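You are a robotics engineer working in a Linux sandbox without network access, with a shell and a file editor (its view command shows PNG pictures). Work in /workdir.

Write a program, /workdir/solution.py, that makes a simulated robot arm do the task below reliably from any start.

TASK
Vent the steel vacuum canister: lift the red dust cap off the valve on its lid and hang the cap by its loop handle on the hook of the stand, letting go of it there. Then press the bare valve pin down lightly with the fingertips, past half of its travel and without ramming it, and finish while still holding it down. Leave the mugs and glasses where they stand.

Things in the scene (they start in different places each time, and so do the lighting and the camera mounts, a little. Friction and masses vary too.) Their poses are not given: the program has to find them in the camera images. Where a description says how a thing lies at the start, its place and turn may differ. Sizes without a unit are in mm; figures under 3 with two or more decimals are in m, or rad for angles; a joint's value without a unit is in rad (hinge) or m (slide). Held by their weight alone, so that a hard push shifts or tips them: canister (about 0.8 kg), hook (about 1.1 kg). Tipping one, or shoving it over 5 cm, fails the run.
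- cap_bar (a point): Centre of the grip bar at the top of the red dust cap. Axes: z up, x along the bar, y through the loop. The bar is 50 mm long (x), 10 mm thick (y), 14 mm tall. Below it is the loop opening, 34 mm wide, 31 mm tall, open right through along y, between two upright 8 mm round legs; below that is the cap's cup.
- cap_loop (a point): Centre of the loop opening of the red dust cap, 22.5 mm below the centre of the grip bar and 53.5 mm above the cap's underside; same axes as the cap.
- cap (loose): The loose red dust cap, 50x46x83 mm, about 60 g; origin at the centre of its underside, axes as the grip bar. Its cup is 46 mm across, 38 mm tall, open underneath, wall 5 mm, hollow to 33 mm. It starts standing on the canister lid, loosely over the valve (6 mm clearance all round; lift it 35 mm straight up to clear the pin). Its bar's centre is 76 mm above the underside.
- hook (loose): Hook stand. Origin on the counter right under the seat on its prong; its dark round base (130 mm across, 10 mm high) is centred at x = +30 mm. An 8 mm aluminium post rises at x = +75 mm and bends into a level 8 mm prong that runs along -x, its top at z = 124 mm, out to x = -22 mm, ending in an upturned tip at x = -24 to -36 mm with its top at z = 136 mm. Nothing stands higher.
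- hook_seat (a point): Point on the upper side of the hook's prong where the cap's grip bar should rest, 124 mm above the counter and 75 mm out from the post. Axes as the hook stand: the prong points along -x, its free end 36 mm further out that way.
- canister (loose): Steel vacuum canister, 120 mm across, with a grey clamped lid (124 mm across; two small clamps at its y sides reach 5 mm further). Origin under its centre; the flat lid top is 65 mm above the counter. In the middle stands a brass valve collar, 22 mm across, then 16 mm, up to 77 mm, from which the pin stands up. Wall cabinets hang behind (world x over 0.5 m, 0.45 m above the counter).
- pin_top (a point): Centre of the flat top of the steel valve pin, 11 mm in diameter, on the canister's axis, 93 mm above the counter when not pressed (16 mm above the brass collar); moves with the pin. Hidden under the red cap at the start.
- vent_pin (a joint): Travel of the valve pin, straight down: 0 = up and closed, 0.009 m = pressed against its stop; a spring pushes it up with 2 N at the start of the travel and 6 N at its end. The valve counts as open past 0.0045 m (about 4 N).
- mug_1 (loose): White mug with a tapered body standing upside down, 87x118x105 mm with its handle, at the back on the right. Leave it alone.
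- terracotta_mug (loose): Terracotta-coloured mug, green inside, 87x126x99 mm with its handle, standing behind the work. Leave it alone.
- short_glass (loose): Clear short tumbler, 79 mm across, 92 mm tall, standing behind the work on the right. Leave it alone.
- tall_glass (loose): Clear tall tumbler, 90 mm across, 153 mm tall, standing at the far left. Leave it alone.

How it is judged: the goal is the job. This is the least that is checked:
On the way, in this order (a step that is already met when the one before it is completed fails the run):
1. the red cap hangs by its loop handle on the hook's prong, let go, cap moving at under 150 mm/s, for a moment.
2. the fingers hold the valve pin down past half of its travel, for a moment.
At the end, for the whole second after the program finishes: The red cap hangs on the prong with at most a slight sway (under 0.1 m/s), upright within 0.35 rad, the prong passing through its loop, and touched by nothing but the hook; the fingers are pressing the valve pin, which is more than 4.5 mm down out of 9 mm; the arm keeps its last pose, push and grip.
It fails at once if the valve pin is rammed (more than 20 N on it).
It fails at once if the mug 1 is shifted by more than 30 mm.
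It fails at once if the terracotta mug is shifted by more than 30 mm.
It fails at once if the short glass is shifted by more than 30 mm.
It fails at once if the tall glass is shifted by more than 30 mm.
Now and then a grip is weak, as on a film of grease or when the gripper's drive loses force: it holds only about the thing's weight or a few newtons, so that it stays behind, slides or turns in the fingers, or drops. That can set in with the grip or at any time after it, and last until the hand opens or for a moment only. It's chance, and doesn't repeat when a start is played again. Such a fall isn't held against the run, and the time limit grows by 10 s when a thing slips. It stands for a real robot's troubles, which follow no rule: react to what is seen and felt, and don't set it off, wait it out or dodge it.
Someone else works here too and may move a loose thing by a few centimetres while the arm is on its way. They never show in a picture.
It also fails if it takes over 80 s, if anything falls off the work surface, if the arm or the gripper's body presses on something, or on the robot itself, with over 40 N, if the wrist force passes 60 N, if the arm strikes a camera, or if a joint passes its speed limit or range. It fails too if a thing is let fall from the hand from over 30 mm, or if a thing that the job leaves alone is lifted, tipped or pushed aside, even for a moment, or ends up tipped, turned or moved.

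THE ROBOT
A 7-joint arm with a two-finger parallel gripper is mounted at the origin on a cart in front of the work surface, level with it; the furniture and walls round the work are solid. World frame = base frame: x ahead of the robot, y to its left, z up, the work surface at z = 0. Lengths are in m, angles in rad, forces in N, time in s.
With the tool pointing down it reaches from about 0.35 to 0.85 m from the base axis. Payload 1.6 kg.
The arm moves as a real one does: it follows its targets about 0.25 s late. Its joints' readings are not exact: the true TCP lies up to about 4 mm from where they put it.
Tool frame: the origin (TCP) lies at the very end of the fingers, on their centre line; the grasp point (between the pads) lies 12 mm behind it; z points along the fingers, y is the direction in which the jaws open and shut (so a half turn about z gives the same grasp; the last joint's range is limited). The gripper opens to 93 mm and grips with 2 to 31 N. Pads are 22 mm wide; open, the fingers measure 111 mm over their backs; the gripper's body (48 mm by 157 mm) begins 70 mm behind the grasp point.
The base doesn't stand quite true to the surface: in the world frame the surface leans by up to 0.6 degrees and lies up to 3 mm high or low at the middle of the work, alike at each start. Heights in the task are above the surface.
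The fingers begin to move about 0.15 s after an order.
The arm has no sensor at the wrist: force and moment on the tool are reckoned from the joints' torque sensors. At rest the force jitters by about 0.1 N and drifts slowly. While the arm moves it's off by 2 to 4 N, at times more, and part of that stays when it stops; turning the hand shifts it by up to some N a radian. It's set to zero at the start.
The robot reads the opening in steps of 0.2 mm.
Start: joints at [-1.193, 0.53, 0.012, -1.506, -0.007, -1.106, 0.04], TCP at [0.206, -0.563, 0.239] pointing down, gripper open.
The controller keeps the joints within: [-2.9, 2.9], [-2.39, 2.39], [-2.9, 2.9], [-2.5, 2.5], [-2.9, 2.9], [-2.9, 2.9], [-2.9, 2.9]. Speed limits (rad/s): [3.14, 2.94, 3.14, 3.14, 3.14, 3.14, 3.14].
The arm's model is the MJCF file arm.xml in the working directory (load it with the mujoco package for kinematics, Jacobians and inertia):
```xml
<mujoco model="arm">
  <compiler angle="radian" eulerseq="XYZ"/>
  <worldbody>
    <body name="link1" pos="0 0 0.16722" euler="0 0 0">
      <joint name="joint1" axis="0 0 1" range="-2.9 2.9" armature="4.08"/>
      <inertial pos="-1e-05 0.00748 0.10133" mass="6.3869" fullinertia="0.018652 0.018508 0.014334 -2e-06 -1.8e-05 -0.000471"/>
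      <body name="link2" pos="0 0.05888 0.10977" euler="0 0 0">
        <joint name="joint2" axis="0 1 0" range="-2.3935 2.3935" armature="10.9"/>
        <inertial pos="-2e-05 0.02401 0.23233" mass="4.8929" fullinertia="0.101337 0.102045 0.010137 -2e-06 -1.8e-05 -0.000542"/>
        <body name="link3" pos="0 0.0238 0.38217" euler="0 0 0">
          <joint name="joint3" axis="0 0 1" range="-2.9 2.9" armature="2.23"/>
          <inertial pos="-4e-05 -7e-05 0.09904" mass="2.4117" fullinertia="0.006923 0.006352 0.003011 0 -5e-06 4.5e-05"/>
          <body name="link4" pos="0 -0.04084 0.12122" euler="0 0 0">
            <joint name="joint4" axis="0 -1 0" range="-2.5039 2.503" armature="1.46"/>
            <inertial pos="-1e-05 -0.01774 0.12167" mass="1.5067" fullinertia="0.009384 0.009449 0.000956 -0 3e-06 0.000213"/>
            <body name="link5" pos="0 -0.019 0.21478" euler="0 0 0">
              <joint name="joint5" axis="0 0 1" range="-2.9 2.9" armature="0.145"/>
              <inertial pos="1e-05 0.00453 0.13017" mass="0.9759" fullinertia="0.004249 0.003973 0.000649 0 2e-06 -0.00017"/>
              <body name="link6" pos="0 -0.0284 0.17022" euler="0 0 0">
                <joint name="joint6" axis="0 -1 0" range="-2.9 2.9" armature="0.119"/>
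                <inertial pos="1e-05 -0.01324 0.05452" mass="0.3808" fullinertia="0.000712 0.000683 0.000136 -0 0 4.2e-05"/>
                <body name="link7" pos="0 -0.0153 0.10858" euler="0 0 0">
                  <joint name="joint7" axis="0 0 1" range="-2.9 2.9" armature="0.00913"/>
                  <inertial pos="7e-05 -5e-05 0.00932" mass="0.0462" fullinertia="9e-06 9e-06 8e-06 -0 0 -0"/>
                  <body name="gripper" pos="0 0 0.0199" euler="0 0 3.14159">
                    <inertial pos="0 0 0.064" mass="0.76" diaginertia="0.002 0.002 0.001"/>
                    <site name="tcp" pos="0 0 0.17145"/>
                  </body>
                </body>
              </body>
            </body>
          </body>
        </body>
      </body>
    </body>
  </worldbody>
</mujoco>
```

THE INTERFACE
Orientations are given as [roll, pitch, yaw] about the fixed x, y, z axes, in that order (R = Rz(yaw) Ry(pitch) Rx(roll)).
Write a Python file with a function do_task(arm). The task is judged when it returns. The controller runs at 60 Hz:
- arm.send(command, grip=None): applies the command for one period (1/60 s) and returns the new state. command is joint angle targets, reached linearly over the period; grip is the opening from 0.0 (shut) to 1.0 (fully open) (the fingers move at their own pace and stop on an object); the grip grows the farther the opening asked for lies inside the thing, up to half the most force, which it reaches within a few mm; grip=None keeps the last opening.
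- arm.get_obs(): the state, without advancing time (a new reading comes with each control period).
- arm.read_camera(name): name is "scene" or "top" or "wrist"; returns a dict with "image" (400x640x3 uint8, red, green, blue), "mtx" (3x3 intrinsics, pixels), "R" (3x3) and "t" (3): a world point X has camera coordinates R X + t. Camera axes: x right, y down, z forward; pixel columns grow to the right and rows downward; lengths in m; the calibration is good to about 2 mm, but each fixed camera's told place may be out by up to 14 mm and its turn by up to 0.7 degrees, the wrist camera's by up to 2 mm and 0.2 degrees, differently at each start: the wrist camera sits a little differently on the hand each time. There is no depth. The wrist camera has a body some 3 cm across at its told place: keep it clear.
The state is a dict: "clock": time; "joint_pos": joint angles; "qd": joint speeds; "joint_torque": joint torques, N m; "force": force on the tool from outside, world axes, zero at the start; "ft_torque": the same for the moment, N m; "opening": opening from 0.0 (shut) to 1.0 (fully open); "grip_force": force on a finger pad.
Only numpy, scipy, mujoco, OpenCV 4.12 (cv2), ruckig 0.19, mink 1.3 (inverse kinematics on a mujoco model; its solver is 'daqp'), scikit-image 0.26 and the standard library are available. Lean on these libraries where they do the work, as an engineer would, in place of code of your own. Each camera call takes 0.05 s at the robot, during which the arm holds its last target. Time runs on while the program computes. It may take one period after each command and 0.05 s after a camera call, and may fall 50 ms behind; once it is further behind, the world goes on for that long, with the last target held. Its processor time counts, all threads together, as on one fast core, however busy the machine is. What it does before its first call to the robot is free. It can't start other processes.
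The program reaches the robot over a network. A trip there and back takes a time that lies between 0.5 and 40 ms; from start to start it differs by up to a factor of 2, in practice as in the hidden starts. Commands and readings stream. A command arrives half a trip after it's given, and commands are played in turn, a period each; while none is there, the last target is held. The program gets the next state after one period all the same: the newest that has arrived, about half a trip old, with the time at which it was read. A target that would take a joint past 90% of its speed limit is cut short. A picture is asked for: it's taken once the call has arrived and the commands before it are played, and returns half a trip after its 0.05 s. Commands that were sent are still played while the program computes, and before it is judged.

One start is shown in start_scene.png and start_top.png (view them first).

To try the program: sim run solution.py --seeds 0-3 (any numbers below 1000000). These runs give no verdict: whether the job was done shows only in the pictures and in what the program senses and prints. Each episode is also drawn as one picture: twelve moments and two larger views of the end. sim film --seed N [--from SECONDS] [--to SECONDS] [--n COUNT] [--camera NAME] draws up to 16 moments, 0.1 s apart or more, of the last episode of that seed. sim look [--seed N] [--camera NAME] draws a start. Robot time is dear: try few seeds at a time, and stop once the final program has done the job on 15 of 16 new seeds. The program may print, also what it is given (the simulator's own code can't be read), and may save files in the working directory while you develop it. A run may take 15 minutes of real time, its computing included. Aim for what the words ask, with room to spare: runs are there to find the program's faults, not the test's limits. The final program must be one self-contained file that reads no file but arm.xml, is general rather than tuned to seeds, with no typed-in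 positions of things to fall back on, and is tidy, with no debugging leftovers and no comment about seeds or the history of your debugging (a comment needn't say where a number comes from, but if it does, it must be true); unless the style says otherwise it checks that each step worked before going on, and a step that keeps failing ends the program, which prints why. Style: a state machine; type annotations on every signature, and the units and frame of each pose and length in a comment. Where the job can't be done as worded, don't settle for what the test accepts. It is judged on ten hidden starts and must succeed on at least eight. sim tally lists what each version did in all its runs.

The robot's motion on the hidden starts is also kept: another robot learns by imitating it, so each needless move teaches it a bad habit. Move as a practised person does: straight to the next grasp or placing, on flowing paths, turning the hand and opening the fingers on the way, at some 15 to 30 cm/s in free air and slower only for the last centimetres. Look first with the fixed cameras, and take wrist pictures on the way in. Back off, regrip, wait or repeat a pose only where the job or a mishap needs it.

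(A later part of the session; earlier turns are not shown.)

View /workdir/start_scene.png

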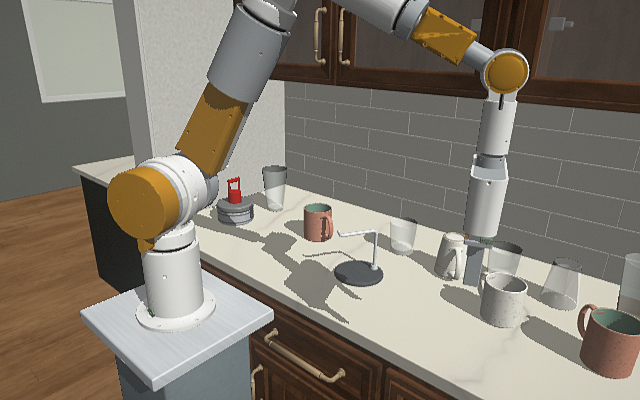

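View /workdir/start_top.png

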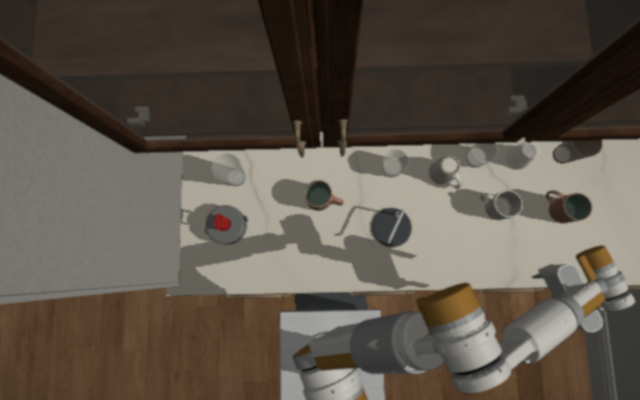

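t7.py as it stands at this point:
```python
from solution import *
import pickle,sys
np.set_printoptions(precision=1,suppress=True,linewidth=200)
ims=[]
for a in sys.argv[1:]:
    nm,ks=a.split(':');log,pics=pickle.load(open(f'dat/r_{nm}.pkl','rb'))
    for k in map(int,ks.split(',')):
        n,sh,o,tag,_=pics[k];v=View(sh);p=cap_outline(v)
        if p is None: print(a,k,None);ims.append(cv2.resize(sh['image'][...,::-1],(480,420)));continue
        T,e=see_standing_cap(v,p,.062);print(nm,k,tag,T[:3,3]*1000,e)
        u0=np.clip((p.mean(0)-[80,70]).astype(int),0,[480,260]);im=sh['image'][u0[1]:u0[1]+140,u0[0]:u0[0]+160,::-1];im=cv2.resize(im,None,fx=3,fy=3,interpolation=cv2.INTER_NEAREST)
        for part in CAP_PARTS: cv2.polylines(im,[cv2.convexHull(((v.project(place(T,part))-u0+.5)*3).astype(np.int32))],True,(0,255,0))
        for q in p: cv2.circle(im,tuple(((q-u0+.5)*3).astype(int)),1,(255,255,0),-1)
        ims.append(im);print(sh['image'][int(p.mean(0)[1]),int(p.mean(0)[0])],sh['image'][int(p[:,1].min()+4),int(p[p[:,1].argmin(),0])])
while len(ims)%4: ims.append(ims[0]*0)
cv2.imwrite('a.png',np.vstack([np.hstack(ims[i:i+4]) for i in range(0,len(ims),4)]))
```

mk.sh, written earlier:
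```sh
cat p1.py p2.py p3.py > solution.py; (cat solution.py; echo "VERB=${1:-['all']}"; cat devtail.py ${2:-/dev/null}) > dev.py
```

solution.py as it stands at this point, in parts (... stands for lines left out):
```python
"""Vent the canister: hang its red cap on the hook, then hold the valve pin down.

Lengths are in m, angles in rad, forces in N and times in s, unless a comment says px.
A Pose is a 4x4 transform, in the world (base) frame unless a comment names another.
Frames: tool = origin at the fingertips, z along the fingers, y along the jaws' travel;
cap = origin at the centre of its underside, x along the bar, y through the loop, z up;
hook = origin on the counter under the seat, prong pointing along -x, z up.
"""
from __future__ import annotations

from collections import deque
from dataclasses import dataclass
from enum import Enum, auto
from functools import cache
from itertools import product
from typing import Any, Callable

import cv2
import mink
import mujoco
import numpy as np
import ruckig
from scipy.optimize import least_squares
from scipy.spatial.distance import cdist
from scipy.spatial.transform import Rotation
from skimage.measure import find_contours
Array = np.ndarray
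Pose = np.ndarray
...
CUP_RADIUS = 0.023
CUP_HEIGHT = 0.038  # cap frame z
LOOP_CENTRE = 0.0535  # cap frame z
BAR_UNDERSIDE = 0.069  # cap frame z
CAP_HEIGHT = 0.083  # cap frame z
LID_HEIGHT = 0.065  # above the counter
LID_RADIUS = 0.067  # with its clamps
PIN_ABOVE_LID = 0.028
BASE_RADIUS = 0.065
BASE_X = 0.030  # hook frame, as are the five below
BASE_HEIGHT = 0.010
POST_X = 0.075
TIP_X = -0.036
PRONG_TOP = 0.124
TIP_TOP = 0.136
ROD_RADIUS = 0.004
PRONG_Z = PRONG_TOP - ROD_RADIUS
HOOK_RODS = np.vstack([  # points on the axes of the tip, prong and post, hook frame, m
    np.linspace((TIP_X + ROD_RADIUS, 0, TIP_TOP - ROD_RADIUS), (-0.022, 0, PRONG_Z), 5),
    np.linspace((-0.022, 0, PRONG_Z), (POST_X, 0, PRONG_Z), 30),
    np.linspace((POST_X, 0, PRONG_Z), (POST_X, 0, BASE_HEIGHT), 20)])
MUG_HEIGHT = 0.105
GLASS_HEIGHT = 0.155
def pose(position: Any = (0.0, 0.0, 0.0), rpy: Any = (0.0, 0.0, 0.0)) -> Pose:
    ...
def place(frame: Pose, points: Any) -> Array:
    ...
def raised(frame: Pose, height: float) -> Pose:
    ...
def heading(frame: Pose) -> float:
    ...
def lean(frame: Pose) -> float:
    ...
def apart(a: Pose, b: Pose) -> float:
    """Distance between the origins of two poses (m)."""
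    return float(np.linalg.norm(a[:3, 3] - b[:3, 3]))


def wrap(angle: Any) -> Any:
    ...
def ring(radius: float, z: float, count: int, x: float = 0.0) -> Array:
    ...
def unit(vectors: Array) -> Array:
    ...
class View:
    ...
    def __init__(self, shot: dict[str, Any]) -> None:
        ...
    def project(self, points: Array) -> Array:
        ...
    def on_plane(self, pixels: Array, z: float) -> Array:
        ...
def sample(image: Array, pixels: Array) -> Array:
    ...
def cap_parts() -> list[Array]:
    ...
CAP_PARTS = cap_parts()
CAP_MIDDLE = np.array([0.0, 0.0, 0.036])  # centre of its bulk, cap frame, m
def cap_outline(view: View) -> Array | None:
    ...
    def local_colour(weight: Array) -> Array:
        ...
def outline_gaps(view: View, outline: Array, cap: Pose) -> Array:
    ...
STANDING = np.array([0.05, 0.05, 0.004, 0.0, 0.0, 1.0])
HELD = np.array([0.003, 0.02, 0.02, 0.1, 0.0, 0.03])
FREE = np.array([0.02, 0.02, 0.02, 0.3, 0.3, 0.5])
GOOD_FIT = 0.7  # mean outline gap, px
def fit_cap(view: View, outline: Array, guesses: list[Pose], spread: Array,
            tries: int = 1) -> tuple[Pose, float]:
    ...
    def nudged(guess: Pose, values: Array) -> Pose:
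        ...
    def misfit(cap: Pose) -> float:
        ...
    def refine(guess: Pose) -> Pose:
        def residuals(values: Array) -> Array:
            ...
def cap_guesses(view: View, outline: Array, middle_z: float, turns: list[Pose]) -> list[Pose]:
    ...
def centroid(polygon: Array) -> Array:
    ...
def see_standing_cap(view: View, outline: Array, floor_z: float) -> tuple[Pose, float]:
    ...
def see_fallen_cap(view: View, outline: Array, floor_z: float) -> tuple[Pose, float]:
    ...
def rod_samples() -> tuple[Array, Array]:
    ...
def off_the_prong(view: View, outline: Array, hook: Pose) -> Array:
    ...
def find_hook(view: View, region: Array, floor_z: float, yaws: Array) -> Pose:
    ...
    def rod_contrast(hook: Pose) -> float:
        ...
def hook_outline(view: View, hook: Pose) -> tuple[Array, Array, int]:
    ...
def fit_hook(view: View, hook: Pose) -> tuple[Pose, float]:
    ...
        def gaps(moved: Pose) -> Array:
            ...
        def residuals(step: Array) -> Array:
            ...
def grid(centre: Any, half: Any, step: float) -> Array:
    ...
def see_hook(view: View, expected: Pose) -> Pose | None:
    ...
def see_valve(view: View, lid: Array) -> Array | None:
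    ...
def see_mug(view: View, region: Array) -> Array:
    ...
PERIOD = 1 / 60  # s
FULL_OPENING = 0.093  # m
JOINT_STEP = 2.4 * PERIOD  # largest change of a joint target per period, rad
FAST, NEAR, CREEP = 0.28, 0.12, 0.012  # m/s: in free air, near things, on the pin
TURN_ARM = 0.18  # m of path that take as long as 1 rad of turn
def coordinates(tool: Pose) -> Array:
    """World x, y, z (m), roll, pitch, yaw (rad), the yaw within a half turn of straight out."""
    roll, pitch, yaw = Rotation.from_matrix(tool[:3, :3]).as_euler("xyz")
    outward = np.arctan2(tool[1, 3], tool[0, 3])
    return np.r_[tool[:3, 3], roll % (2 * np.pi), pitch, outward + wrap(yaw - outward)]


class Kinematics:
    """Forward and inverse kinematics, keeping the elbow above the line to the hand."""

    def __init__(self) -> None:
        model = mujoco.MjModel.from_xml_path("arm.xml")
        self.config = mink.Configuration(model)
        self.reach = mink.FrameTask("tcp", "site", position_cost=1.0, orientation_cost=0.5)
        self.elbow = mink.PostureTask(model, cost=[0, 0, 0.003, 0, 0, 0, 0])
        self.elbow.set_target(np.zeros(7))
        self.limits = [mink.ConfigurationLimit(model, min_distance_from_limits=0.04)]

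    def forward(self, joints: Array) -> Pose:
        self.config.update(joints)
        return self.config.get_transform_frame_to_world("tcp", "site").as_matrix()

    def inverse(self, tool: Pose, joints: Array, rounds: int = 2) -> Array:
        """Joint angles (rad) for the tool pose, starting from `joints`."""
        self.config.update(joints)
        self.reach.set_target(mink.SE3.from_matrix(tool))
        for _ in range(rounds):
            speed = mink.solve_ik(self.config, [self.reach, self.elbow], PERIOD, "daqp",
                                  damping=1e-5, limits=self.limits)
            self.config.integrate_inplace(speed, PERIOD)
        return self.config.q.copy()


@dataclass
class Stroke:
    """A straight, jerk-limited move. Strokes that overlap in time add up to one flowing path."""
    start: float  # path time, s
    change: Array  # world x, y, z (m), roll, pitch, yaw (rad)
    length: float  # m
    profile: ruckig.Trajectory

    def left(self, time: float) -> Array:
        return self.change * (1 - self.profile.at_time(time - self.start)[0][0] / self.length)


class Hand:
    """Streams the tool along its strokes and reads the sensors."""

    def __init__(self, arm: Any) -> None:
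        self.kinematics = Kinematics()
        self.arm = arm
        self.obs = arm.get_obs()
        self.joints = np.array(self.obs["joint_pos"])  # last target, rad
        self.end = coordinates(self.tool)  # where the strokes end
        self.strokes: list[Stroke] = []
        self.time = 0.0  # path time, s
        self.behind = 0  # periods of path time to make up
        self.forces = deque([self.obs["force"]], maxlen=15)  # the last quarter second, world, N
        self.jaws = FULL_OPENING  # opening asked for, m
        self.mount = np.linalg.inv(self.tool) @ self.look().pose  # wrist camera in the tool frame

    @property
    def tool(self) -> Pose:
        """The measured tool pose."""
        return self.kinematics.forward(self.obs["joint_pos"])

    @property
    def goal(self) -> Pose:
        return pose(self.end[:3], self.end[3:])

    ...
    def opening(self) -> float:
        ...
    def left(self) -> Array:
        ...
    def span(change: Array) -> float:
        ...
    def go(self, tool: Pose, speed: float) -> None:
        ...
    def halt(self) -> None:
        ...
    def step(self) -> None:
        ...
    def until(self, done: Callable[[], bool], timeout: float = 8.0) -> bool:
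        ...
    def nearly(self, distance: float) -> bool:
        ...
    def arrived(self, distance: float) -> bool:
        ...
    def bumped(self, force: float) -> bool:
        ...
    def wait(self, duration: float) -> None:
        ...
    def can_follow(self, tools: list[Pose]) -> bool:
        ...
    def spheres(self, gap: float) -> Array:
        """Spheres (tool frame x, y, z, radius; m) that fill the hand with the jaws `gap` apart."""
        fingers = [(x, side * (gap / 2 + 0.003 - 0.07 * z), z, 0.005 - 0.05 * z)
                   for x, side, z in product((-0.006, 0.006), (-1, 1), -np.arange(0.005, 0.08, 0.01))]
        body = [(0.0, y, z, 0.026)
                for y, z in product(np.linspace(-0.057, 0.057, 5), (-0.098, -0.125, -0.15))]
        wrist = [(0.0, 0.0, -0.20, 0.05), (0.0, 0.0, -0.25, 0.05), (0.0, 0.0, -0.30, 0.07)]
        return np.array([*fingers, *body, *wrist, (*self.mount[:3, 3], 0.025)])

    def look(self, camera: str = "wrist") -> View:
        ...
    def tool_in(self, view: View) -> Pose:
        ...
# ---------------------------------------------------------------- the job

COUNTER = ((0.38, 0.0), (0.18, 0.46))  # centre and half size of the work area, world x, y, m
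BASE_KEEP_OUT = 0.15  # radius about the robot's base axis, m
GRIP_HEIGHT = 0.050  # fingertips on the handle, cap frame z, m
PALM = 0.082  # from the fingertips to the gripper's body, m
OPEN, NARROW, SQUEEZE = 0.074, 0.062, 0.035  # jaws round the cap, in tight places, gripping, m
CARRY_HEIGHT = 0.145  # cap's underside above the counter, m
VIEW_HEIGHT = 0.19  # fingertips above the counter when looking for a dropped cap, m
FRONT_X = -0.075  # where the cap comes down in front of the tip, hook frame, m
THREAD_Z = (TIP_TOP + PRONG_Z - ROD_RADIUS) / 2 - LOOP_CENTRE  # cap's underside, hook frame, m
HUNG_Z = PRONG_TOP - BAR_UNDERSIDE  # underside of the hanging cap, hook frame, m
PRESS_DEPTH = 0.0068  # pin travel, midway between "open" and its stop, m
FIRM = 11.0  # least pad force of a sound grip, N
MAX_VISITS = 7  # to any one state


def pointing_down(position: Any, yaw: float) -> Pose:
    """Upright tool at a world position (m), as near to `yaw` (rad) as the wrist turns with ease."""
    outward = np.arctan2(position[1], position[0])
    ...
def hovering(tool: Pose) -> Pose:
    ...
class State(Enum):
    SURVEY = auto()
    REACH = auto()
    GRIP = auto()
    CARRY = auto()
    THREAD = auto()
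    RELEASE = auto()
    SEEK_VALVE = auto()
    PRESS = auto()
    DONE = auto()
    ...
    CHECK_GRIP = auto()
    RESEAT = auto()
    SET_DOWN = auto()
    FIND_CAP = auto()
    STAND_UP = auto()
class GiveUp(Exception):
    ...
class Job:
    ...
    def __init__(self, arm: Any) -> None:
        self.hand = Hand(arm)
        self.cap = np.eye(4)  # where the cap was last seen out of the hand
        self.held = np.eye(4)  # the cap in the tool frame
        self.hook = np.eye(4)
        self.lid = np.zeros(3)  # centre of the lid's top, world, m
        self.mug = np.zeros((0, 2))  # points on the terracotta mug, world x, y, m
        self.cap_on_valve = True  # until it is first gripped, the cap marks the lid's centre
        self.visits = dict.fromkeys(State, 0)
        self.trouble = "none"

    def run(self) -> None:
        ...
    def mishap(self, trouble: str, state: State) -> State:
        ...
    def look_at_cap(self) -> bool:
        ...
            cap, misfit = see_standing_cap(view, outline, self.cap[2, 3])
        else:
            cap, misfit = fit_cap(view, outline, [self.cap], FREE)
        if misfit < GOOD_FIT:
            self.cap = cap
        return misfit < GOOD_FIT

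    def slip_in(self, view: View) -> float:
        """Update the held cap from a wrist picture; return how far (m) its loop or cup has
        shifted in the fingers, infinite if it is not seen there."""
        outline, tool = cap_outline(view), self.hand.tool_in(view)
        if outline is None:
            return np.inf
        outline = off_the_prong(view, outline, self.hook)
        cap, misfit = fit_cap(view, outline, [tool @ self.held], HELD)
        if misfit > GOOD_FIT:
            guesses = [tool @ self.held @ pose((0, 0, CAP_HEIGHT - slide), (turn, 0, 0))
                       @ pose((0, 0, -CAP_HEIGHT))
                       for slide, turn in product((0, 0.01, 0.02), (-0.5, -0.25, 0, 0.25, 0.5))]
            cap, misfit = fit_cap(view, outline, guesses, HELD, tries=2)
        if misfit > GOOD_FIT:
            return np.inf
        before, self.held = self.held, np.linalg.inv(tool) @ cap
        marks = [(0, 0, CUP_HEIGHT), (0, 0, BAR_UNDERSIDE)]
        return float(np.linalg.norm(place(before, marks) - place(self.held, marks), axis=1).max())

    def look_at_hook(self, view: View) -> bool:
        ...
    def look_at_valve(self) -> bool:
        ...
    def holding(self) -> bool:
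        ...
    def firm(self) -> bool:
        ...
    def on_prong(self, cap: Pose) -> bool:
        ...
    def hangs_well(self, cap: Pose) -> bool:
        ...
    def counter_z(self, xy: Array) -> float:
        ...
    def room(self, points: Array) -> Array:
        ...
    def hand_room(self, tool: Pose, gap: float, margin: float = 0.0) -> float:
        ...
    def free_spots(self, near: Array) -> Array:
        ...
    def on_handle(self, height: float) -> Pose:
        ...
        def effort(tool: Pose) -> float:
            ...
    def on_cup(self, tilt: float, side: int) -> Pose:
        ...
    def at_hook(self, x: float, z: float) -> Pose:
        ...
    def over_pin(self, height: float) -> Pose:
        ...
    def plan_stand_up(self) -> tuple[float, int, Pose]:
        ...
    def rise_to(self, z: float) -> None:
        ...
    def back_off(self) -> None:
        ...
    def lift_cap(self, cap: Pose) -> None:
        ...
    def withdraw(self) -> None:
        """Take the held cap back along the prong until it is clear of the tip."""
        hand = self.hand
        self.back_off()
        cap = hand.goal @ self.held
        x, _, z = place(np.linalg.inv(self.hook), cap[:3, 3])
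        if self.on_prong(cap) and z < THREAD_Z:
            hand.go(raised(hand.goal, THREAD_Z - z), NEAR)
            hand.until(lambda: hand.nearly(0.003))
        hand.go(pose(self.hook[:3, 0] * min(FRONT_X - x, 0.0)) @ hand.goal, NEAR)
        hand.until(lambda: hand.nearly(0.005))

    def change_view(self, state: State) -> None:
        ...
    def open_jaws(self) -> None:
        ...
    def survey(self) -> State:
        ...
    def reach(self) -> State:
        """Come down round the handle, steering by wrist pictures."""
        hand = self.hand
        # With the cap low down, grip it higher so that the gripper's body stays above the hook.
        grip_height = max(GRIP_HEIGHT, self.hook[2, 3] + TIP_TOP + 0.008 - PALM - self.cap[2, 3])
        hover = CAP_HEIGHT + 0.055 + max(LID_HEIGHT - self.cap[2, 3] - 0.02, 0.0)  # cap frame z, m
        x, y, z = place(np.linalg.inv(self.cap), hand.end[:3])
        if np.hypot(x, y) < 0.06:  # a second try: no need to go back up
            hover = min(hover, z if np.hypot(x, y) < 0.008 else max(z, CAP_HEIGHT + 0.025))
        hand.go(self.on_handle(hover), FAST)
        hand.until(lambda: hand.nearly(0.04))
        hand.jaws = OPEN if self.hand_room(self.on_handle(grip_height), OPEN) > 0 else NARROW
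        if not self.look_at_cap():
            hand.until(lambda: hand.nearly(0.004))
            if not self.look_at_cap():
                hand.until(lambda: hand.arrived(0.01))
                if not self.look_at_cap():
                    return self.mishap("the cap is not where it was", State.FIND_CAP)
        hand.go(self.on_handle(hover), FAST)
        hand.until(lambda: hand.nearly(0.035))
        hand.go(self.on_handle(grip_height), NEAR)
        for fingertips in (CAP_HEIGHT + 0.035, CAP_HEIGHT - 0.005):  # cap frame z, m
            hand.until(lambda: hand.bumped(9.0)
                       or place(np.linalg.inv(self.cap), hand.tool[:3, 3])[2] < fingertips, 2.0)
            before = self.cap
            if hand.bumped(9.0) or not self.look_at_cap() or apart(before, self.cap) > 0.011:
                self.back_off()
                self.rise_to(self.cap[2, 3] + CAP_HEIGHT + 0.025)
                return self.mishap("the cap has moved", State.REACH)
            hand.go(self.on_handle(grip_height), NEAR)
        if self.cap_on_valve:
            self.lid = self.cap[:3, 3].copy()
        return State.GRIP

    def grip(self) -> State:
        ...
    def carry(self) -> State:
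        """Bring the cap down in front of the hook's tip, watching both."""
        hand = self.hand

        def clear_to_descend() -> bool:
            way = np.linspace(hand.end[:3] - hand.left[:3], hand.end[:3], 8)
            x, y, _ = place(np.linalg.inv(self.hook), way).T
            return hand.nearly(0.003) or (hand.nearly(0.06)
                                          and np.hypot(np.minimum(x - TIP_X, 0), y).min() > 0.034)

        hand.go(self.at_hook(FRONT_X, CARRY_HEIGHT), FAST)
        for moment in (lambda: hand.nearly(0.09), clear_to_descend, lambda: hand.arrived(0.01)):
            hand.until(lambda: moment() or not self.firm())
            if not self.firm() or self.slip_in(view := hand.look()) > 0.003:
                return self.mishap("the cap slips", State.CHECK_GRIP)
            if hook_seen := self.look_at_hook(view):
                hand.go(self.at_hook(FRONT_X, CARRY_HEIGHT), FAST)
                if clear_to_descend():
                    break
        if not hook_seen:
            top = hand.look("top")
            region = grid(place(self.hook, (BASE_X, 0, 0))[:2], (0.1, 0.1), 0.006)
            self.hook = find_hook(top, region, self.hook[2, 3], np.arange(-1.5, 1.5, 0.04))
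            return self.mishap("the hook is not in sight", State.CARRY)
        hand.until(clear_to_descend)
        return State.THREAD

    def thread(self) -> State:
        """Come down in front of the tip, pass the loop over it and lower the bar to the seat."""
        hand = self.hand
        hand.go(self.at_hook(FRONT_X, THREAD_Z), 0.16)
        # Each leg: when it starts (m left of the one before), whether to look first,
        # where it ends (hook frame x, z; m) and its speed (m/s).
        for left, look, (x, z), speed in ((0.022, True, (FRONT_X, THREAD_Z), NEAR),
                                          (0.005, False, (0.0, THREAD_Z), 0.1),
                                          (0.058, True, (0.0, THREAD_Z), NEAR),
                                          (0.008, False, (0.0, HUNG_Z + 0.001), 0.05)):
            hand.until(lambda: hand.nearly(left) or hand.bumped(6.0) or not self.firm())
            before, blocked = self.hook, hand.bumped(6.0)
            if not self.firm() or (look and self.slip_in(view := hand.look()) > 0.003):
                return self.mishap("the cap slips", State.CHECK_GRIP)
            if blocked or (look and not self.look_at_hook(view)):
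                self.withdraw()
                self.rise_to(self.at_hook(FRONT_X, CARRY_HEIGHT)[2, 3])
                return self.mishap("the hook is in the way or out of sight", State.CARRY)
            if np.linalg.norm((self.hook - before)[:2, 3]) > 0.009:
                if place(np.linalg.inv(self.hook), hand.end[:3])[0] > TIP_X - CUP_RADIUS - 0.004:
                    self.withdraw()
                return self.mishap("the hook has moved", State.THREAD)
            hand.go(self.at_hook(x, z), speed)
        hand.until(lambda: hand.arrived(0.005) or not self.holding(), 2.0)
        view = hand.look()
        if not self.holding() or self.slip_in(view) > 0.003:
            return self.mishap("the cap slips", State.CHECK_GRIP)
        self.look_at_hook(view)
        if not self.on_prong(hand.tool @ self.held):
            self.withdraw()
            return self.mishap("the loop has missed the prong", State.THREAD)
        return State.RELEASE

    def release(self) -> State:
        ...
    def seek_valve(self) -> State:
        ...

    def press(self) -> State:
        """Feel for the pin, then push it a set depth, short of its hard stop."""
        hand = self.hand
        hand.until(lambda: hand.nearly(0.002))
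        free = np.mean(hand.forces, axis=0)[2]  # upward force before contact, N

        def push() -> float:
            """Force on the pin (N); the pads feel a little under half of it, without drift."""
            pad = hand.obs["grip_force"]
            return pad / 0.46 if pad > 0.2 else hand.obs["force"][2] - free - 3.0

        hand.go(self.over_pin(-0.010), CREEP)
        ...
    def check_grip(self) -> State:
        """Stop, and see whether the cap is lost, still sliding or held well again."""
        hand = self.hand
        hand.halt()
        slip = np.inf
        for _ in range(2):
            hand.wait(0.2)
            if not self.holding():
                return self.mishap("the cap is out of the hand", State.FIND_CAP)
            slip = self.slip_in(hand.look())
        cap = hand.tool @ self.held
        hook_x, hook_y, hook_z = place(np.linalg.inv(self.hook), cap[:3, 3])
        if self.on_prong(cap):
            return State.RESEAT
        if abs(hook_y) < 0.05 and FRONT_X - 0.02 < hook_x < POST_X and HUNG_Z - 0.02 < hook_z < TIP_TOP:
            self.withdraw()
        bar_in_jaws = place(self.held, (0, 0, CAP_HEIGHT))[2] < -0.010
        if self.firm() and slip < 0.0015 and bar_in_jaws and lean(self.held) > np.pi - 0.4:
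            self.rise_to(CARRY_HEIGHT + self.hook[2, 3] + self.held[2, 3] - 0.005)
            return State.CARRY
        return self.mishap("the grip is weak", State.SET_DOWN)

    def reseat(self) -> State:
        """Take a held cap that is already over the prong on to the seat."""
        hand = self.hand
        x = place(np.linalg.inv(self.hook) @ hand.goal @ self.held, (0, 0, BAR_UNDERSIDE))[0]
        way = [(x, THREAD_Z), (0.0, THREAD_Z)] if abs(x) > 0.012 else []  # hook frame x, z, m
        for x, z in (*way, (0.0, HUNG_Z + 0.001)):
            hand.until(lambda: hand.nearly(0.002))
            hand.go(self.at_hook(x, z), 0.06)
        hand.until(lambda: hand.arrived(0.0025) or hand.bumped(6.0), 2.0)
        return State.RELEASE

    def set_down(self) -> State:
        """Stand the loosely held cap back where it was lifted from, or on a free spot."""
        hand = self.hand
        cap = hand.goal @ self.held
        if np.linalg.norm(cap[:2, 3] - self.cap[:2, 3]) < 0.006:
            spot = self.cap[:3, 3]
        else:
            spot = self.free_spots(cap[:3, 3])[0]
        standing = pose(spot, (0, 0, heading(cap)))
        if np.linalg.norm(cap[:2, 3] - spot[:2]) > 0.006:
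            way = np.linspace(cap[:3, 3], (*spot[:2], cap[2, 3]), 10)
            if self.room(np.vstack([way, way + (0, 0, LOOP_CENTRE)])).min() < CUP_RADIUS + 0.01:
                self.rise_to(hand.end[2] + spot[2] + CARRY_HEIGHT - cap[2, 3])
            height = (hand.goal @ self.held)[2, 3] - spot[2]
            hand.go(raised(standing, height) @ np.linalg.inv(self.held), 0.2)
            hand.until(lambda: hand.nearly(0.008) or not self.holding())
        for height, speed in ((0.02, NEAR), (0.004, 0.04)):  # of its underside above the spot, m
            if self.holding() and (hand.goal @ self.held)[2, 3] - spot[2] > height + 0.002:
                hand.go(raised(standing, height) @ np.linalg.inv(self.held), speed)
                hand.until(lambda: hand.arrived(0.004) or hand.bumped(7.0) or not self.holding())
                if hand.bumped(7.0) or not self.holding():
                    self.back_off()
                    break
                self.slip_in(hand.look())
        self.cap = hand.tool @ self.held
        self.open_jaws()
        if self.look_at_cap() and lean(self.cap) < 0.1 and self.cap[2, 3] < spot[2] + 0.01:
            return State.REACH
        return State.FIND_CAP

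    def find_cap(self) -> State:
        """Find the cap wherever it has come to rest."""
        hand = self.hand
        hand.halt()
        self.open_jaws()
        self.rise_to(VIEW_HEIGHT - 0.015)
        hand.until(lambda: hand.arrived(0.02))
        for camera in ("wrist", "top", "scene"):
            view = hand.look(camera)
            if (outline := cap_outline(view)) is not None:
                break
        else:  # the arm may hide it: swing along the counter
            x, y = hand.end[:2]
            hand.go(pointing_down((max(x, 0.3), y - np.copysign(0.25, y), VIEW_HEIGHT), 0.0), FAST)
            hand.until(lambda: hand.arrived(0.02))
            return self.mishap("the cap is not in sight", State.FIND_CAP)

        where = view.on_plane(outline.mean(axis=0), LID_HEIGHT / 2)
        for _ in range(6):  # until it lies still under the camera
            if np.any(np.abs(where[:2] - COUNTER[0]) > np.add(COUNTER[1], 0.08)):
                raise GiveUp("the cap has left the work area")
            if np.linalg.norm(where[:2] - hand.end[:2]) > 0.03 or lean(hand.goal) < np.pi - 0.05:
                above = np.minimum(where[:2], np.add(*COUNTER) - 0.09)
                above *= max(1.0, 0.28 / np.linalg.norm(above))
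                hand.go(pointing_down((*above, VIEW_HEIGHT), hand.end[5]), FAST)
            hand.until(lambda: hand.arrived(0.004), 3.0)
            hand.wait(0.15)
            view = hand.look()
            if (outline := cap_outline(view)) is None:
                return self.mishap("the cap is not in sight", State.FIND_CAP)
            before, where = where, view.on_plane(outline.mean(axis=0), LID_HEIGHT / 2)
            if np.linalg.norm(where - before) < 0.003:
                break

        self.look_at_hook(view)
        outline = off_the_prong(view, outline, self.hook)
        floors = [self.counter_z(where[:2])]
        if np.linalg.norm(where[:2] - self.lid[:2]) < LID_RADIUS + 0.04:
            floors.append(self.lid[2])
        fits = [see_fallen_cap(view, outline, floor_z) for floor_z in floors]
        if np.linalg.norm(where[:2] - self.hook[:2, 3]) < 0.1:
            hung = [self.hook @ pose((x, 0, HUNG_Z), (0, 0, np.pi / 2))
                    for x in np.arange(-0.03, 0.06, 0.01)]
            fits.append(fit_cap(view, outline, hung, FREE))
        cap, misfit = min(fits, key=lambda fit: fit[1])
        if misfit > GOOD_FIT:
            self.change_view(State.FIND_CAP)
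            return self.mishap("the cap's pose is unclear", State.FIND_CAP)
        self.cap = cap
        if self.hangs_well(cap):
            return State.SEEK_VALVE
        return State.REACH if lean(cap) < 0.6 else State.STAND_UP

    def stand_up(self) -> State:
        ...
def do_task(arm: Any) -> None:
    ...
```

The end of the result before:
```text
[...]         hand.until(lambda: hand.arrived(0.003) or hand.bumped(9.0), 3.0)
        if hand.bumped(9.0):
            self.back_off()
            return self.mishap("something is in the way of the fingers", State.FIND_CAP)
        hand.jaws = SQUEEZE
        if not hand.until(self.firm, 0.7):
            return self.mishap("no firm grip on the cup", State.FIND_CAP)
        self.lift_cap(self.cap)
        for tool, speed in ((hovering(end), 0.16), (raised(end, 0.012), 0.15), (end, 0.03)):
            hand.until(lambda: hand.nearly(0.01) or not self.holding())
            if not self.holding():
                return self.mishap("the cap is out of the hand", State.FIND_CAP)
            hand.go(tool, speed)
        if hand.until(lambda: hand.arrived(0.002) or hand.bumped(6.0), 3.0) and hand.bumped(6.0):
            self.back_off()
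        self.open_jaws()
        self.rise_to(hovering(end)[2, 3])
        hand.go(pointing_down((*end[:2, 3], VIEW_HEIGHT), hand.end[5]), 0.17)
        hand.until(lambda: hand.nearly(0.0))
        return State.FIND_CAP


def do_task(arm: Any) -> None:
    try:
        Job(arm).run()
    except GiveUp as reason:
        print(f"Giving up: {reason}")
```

```bash
cd /workdir; python - <<'E'
def rep(s,a,b):
    assert s.count(a)==1,(s.count(a),a);return s.replace(a,b)
s=open('p2.py').read()
s=rep(s,'''        fingers = [(x, side * (gap / 2 + 0.003 - 0.07 * z), z, 0.005 - 0.05 * z)
                   for x, side, z in product((-0.006, 0.006), (-1, 1), -np.arange(0.005, 0.08, 0.01))]
''','''        fingers = [(x, side * (gap / 2 + 0.003 + 0.07 * back), -back, 0.005 + 0.05 * back)
                   for x, side in product((-0.006, 0.006), (-1, 1))
                   for back in np.arange(0.005, 0.08, 0.01)]
''')
s=rep(s,"self.end = coordinates(self.tool)  # where the strokes end","self.end = coordinates(self.tool)  # where the strokes end: world, m and rad")
s=rep(s,'''    def goal(self) -> Pose:
''','''    def goal(self) -> Pose:
        """The tool pose at the strokes' end."""
''')
open('p2.py','w').write(s)
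s=open('p3.py').read()
s=s.replace("HUNG_Z + 0.001","LET_GO_Z")
s=rep(s,"PRESS_DEPTH =","LET_GO_Z = HUNG_Z + 0.0025  # the same when let go, the bar just clear of the prong, m\nPRESS_DEPTH =")
s=rep(s,"FIRM = 11.0","PIN_TRAVEL = 0.009  # m, over which its spring pushes back with 2 to 6 N\nPAD_SHARE = 0.46  # of a push on the shut fingertips that shows as pad force, as measured\nFIRM = 11.0")
s=rep(s,"CARRY_HEIGHT = 0.145","CARRY_HEIGHT = 0.148")
s=rep(s,"# where the cap was last seen out of the hand","# where the cap was last seen out of the hand, world, m")
s=rep(s,"# the cap in the tool frame\n        self.hook = np.eye(4)\n","# the cap in the tool frame, m\n        self.hook = np.eye(4)  # world, m\n")
a=s.index("        def push() -> float:");b=s.index("        self.back_off()\n        self.rise_to(self.over_pin(0.04)")
s=s[:a]+'''        def on_pads() -> bool:
            return hand.obs["grip_force"] > 0.4

        def push() -> float:
            """Force on the pin (N): from the pads, which do not drift, or else from the arm."""
            return hand.obs["grip_force"] / PAD_SHARE if on_pads() else hand.obs["force"][2] - free

        hand.go(self.over_pin(-0.010), CREEP)
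        if hand.until(lambda: on_pads() or push() > 4.0, 2.0):
            depth = np.clip((push() - 2.0) / 4.0, 0.0, 0.6) * PIN_TRAVEL  # so far, m
            top = hand.tool[2, 3] + depth  # of the raised pin, world z, m
            hand.halt()
            hand.go(raised(hand.goal, top - PRESS_DEPTH - hand.end[2]), CREEP)
            hand.until(lambda: hand.arrived(0.0005) or push() > 7.5, 1.5)
            if push() > 7.5:  # on the stop already: ease off it
                hand.halt()
                hand.go(raised(hand.tool, 0.002), NEAR)
                hand.wait(0.6)
            hand.wait(0.15)
            if 4.3 < push() < 7.5:
                print(f"Cap hung; holding the pin {1000 * (top - hand.tool[2, 3]):.1f} mm down "
                      f"with {push():.1f} N")
                return State.DONE
'''+s[b:]
s=rep(s,'''        hook_x, hook_y, hook_z = place(np.linalg.inv(self.hook), cap[:3, 3])
        if self.on_prong(cap):
            return State.RESEAT
        if abs(hook_y) < 0.05 and FRONT_X - 0.02 < hook_x < POST_X and HUNG_Z - 0.02 < hook_z < TIP_TOP:
''','''        if self.on_prong(cap):
            return State.RESEAT
        x, y, z = place(np.linalg.inv(self.hook), cap[:3, 3])  # hook frame, m
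        if abs(y) < 0.05 and FRONT_X - 0.02 < x < POST_X and HUNG_Z - 0.02 < z < TIP_TOP:
''')
a=s.index('        for camera in ("wrist", "top", "scene"):');b=s.index("        self.look_at_hook(view)\n        outline = off_the_prong(view, outline, self.hook)\n        floors")
s=s[:a]+'''        sighting = next(filter(None, map(self.sight_cap, ("wrist", "top", "scene"))), None)
        if sighting is None:  # the arm may hide it: swing along the counter
            x, y = hand.end[:2]
            hand.go(pointing_down((max(x, 0.3), y - np.copysign(0.25, y), VIEW_HEIGHT), 0.0), FAST)
            hand.until(lambda: hand.arrived(0.02))
            return self.mishap("the cap is not in the work area", State.FIND_CAP)

        view, outline, where = sighting
        for _ in range(6):  # until it lies still under the camera
            if np.linalg.norm(where - hand.end[:2]) > 0.03 or lean(hand.goal) < np.pi - 0.05:
                above = np.minimum(where, np.add(*COUNTER) - 0.09)  # clear of wall and cabinets
                above *= max(1.0, 0.28 / np.linalg.norm(above))  # and of the robot's base
                hand.go(pointing_down((*above, VIEW_HEIGHT), hand.end[5]), FAST)
            hand.until(lambda: hand.arrived(0.004), 3.0)
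            hand.wait(0.15)
            before, sighting = where, self.sight_cap("wrist")
            if sighting is None:
                self.change_view(State.FIND_CAP)
                return self.mishap("the cap is not in sight", State.FIND_CAP)
            view, outline, where = sighting
            if np.linalg.norm(where - before) < 0.003:
                break

'''+s[b:]
a=s.index("    def find_cap");s=s[:a]+s[a:].replace("where[:2]","where")
s=rep(s,'''    def slip_in(self''','''    def sight_cap(self, camera: str) -> tuple[View, Array, Array] | None:
        """A picture, the cap's outline (px) in it and its rough world x, y (m), if near the work."""
        view = self.hand.look(camera)
        outline = cap_outline(view)
        if outline is None:
            return None
        where = view.on_plane(outline.mean(axis=0), LID_HEIGHT / 2)[:2]
        near = np.all(np.abs(where - COUNTER[0]) < np.add(COUNTER[1], 0.08))
        return (view, outline, where) if near else None

    def slip_in(self''').replace("and its rough world x, y (m), if near the work.","and its rough world x, y (m), if in reach.")
s=rep(s,'''"""Bring the cap down in front of the hook's tip, watching both."""''','''"""Bring the cap across to the front of the hook's tip, watching both."""''')
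open('p3.py','w').write(s)
s=open('p1.py').read()
s=rep(s,'''hook = origin on the counter under the seat, prong pointing along -x, z up.
''','''hook = origin on the counter under the seat, prong pointing along -x, z up.

The cap is gripped across the two ends of its bar. That leaves the loop free for the prong and
keeps the cap in the wrist camera's sight. Things are located by fitting their known shapes to
the pictures. `Job` is the state machine.
''')
open('p1.py','w').write(s)
E
sh mk.sh; awk 'length>100{print FNR": "length}' solution.py; wc -l solution.py; sim run solution.py --seeds 100-107
```

```text
1322 solution.py
seed 100: ran (17.27 s, 0.12 s of it while the program computed)
  peaks (forces smoothed over 0.04 s; joint_speed as a share of its limit): {'wrist_N': 4.87, 'joint_speed': 0.32}
  printed:
    4.3 s: the cap has moved; going to REACH
    Cap hung; holding the pin 6.6 mm down with 5.1 N
seed 101: ran (14.98 s, 0.19 s of it while the program computed)
  peaks (forces smoothed over 0.04 s; joint_speed as a share of its limit): {'wrist_N': 6.22, 'joint_speed': 0.32}
  printed:
    Cap hung; holding the pin 6.6 mm down with 5.1 N
seed 102: ran (15.22 s, 0.14 s of it while the program computed)
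  peaks (forces smoothed over 0.04 s; joint_speed as a share of its limit): {'wrist_N': 6.29, 'joint_speed': 0.23}; upsets: ['hook was moved 26 mm at 2.1 s']
  printed:
    Cap hung; holding the pin 6.6 mm down with 5.0 N
seed 103: ran (14.47 s, 0.09 s of it while the program computed)
  peaks (forces smoothed over 0.04 s; joint_speed as a share of its limit): {'wrist_N': 5.46, 'joint_speed': 0.29}; upsets: ['hook was moved 18 mm at 5.6 s']
  printed:
    Cap hung; holding the pin 6.5 mm down with 5.0 N
seed 104: ran (14.64 s, 0.13 s of it while the program computed)
  peaks (forces smoothed over 0.04 s; joint_speed as a share of its limit): {'wrist_N': 7.91, 'joint_speed': 0.29}
  printed:
    Cap hung; holding the pin 6.6 mm down with 5.1 N
seed 105: ran (16.95 s, 0.15 s of it while the program computed)
  peaks (forces smoothed over 0.04 s; joint_speed as a share of its limit): {'wrist_N': 5.18, 'joint_speed': 0.28}; upsets: ['hook was moved 29 mm at 8.1 s']
  printed:
    8.5 s: the hook has moved; going to THREAD
    Cap hung; holding the pin 6.6 mm down with 5.1 N
seed 106: ran (13.93 s, 0.15 s of it while the program computed)
  peaks (forces smoothed over 0.04 s; joint_speed as a share of its limit): {'wrist_N': 7.24, 'joint_speed': 0.26}
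  printed:
    Cap hung; holding the pin 6.6 mm down with 5.1 N
seed 107: ran (17.09 s, 0.14 s of it while the program computed)
  peaks (forces smoothed over 0.04 s; joint_speed as a share of its limit): {'wrist_N': 6.81, 'joint_speed': 0.28}
  printed:
    Cap hung; holding the pin 6.6 mm down with 5.1 N
seed 100 drawn, picture: /workdir/pics/film_53_100.png
seed 101 drawn, picture: /workdir/pics/film_53_101.png
seed 102 drawn, picture: /workdir/pics/film_53_102.png
seed 103 drawn, picture: /workdir/pics/film_53_103.png
seed 104 drawn, picture: /workdir/pics/film_53_104.png
seed 105 drawn, picture: /workdir/pics/film_53_105.png
seed 106 drawn, picture: /workdir/pics/film_53_106.png
seed 107 drawn, picture: /workdir/pics/film_53_107.png
8 run
```

```bash
cd /workdir; sh mk.sh "['reach']"; id=$(sim run dev.py --seeds 100 | tee /dev/stderr | grep -o 'id [0-9a-f]\{6\}' | cut -c4-); python t7.py $id:3,4,5,6,7,8,9,10
```

View /workdir/a.png

```text
3e559d 3 reach [312.2 331.7  73.3] 0.6346827021300794
[117  31  29] [134  63  63]
3e559d 4 reach [311.2 329.5  63.5] 0.2584077580315106
[126  30  29] [54 23 22]
3e559d 5 reach [311.2 329.2  63.5] 0.2926926622391714
[125  30  28] [53 22 21]
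3e559d 6 reach [311.1 328.9  63.3] 0.30150980647476994
[126  30  28] [52 22 21]
3e559d 7 reach [311.3 328.9  63.6] 0.3364281828347475
[61 19 18] [51 20 19]
3e559d 8 grip [310.7 329.3  83.9] 0.5171108285794634
[64 20 19] [52 20 19]
3e559d 9 carry [ 334.  -176.4   66.3] 15.363772404882166
[96 24 22] [59 31 28]
3e559d 10 thread [ 355.5 -282.6   65.7] 11.477957559888061
[107  25  23] [54 28 25]
seed 100: ran (17.34 s, 0.12 s of it while the program computed)
  peaks (forces smoothed over 0.04 s; joint_speed as a share of its limit): {'wrist_N': 4.86, 'joint_speed': 0.32}
  printed:
    id 3e559d
    4.3 s: the cap has moved; going to REACH
    4.28 reach end tool [312.3 328.9 183.2] cap [311.2 329.6  63.8] 2.883/0.000 held [0. 0. 0.] 0.000/0.000 hook [ 439.7 -242.4    0. ] 0.500/0.000 lid [308.4 310.7  65. ] pad 0.0
    5.20 reach end tool [310.7 328.9 130.1] cap [311.3 328.9  63.6] -0.241/0.000 held [0. 0. 0.] 0.000/0.000 hook [ 439.7 -242.4    0. ] 0.500/0.000 lid [311.3 328.9  63.6] pad 0.0
    Cap hung; holding the pin 6.6 mm down with 5.1 N
seed 100 drawn, picture: /workdir/pics/film_54_100.png
1 run
```

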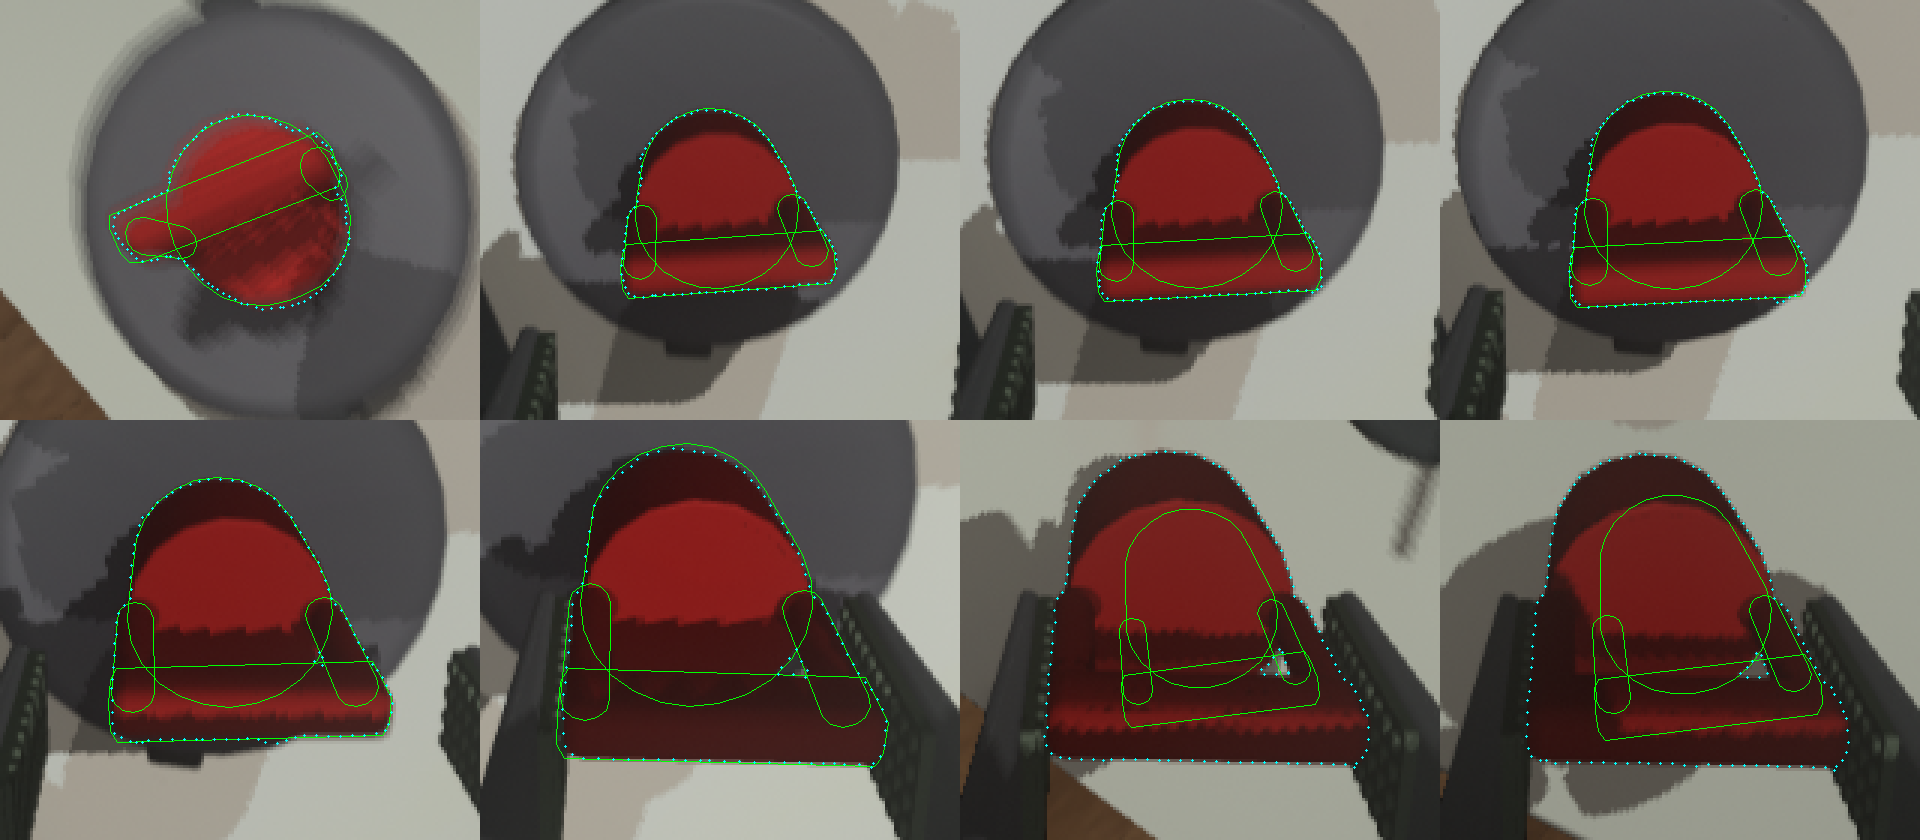

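```bash
cd /workdir; python - <<'E'
def rep(s,a,b):
    assert s.count(a)==1,(s.count(a),a);return s.replace(a,b)
s=open('p1.py').read()
s=rep(s,'''    """Distance between the origins of two poses (m)."""
    return float(np.linalg.norm(a[:3, 3] - b[:3, 3]))''','''    """Level distance between the origins of two poses (m)."""
    return float(np.linalg.norm(a[:2, 3] - b[:2, 3]))''')
open('p1.py','w').write(s)
s=open('p3.py').read()
s=rep(s,"np.linalg.norm((self.hook - before)[:2, 3])","apart(before, self.hook)")
s=s.replace("np.linalg.norm(cap[:2, 3] - self.cap[:2, 3])","apart(cap, self.cap)").replace("np.linalg.norm(cap[:2, 3] - spot[:2])","apart(cap, standing)")
open('p3.py','w').write(s)
E
sh mk.sh; sim run solution.py --seeds 200-207 | grep -v drawn
```

```text
seed 200: ran (17.42 s, 0.14 s of it while the program computed)
  peaks (forces smoothed over 0.04 s; joint_speed as a share of its limit): {'wrist_N': 4.88, 'joint_speed': 0.3}
  printed:
    Cap hung; holding the pin 6.6 mm down with 5.1 N
seed 201: ran (17.02 s, 0.14 s of it while the program computed)
  peaks (forces smoothed over 0.04 s; joint_speed as a share of its limit): {'wrist_N': 5.52, 'joint_speed': 0.27}
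  printed:
    Cap hung; holding the pin 6.6 mm down with 5.1 N
seed 202: ran (17.52 s, 0.1 s of it while the program computed)
  peaks (forces smoothed over 0.04 s; joint_speed as a share of its limit): {'wrist_N': 6.15, 'joint_speed': 0.27}
  printed:
    Cap hung; holding the pin 6.6 mm down with 5.1 N
seed 203: ran (14.78 s, 0.1 s of it while the program computed)
  peaks (forces smoothed over 0.04 s; joint_speed as a share of its limit): {'wrist_N': 5.58, 'joint_speed': 0.36}; upsets: ['hook was moved 23 mm at 7.3 s']
  printed:
    7.4 s: the hook has moved; going to THREAD
    Cap hung; holding the pin 6.6 mm down with 5.1 N
seed 204: ran (17.47 s, 0.16 s of it while the program computed)
  peaks (forces smoothed over 0.04 s; joint_speed as a share of its limit): {'wrist_N': 4.85, 'joint_speed': 0.26}
  printed:
    Cap hung; holding the pin 6.6 mm down with 5.0 N
seed 205: ran (16.29 s, 0.17 s of it while the program computed)
  peaks (forces smoothed over 0.04 s; joint_speed as a share of its limit): {'wrist_N': 4.89, 'joint_speed': 0.25}
  printed:
    Cap hung; holding the pin 6.6 mm down with 5.1 N
seed 206: ran (15.27 s, 0.22 s of it while the program computed)
  peaks (forces smoothed over 0.04 s; joint_speed as a share of its limit): {'wrist_N': 7.1, 'joint_speed': 0.25}; upsets: ['hook was moved 22 mm at 7.6 s']
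  printed:
    7.6 s: the hook has moved; going to THREAD
    Cap hung; holding the pin 6.6 mm down with 5.1 N
seed 207: ran (16.65 s, 0.14 s of it while the program computed)
  peaks (forces smoothed over 0.04 s; joint_speed as a share of its limit): {'wrist_N': 5.81, 'joint_speed': 0.29}; upsets: ['hook was moved 16 mm at 1.3 s']
  printed:
    Cap hung; holding the pin 6.6 mm down with 5.1 N
8 run
```

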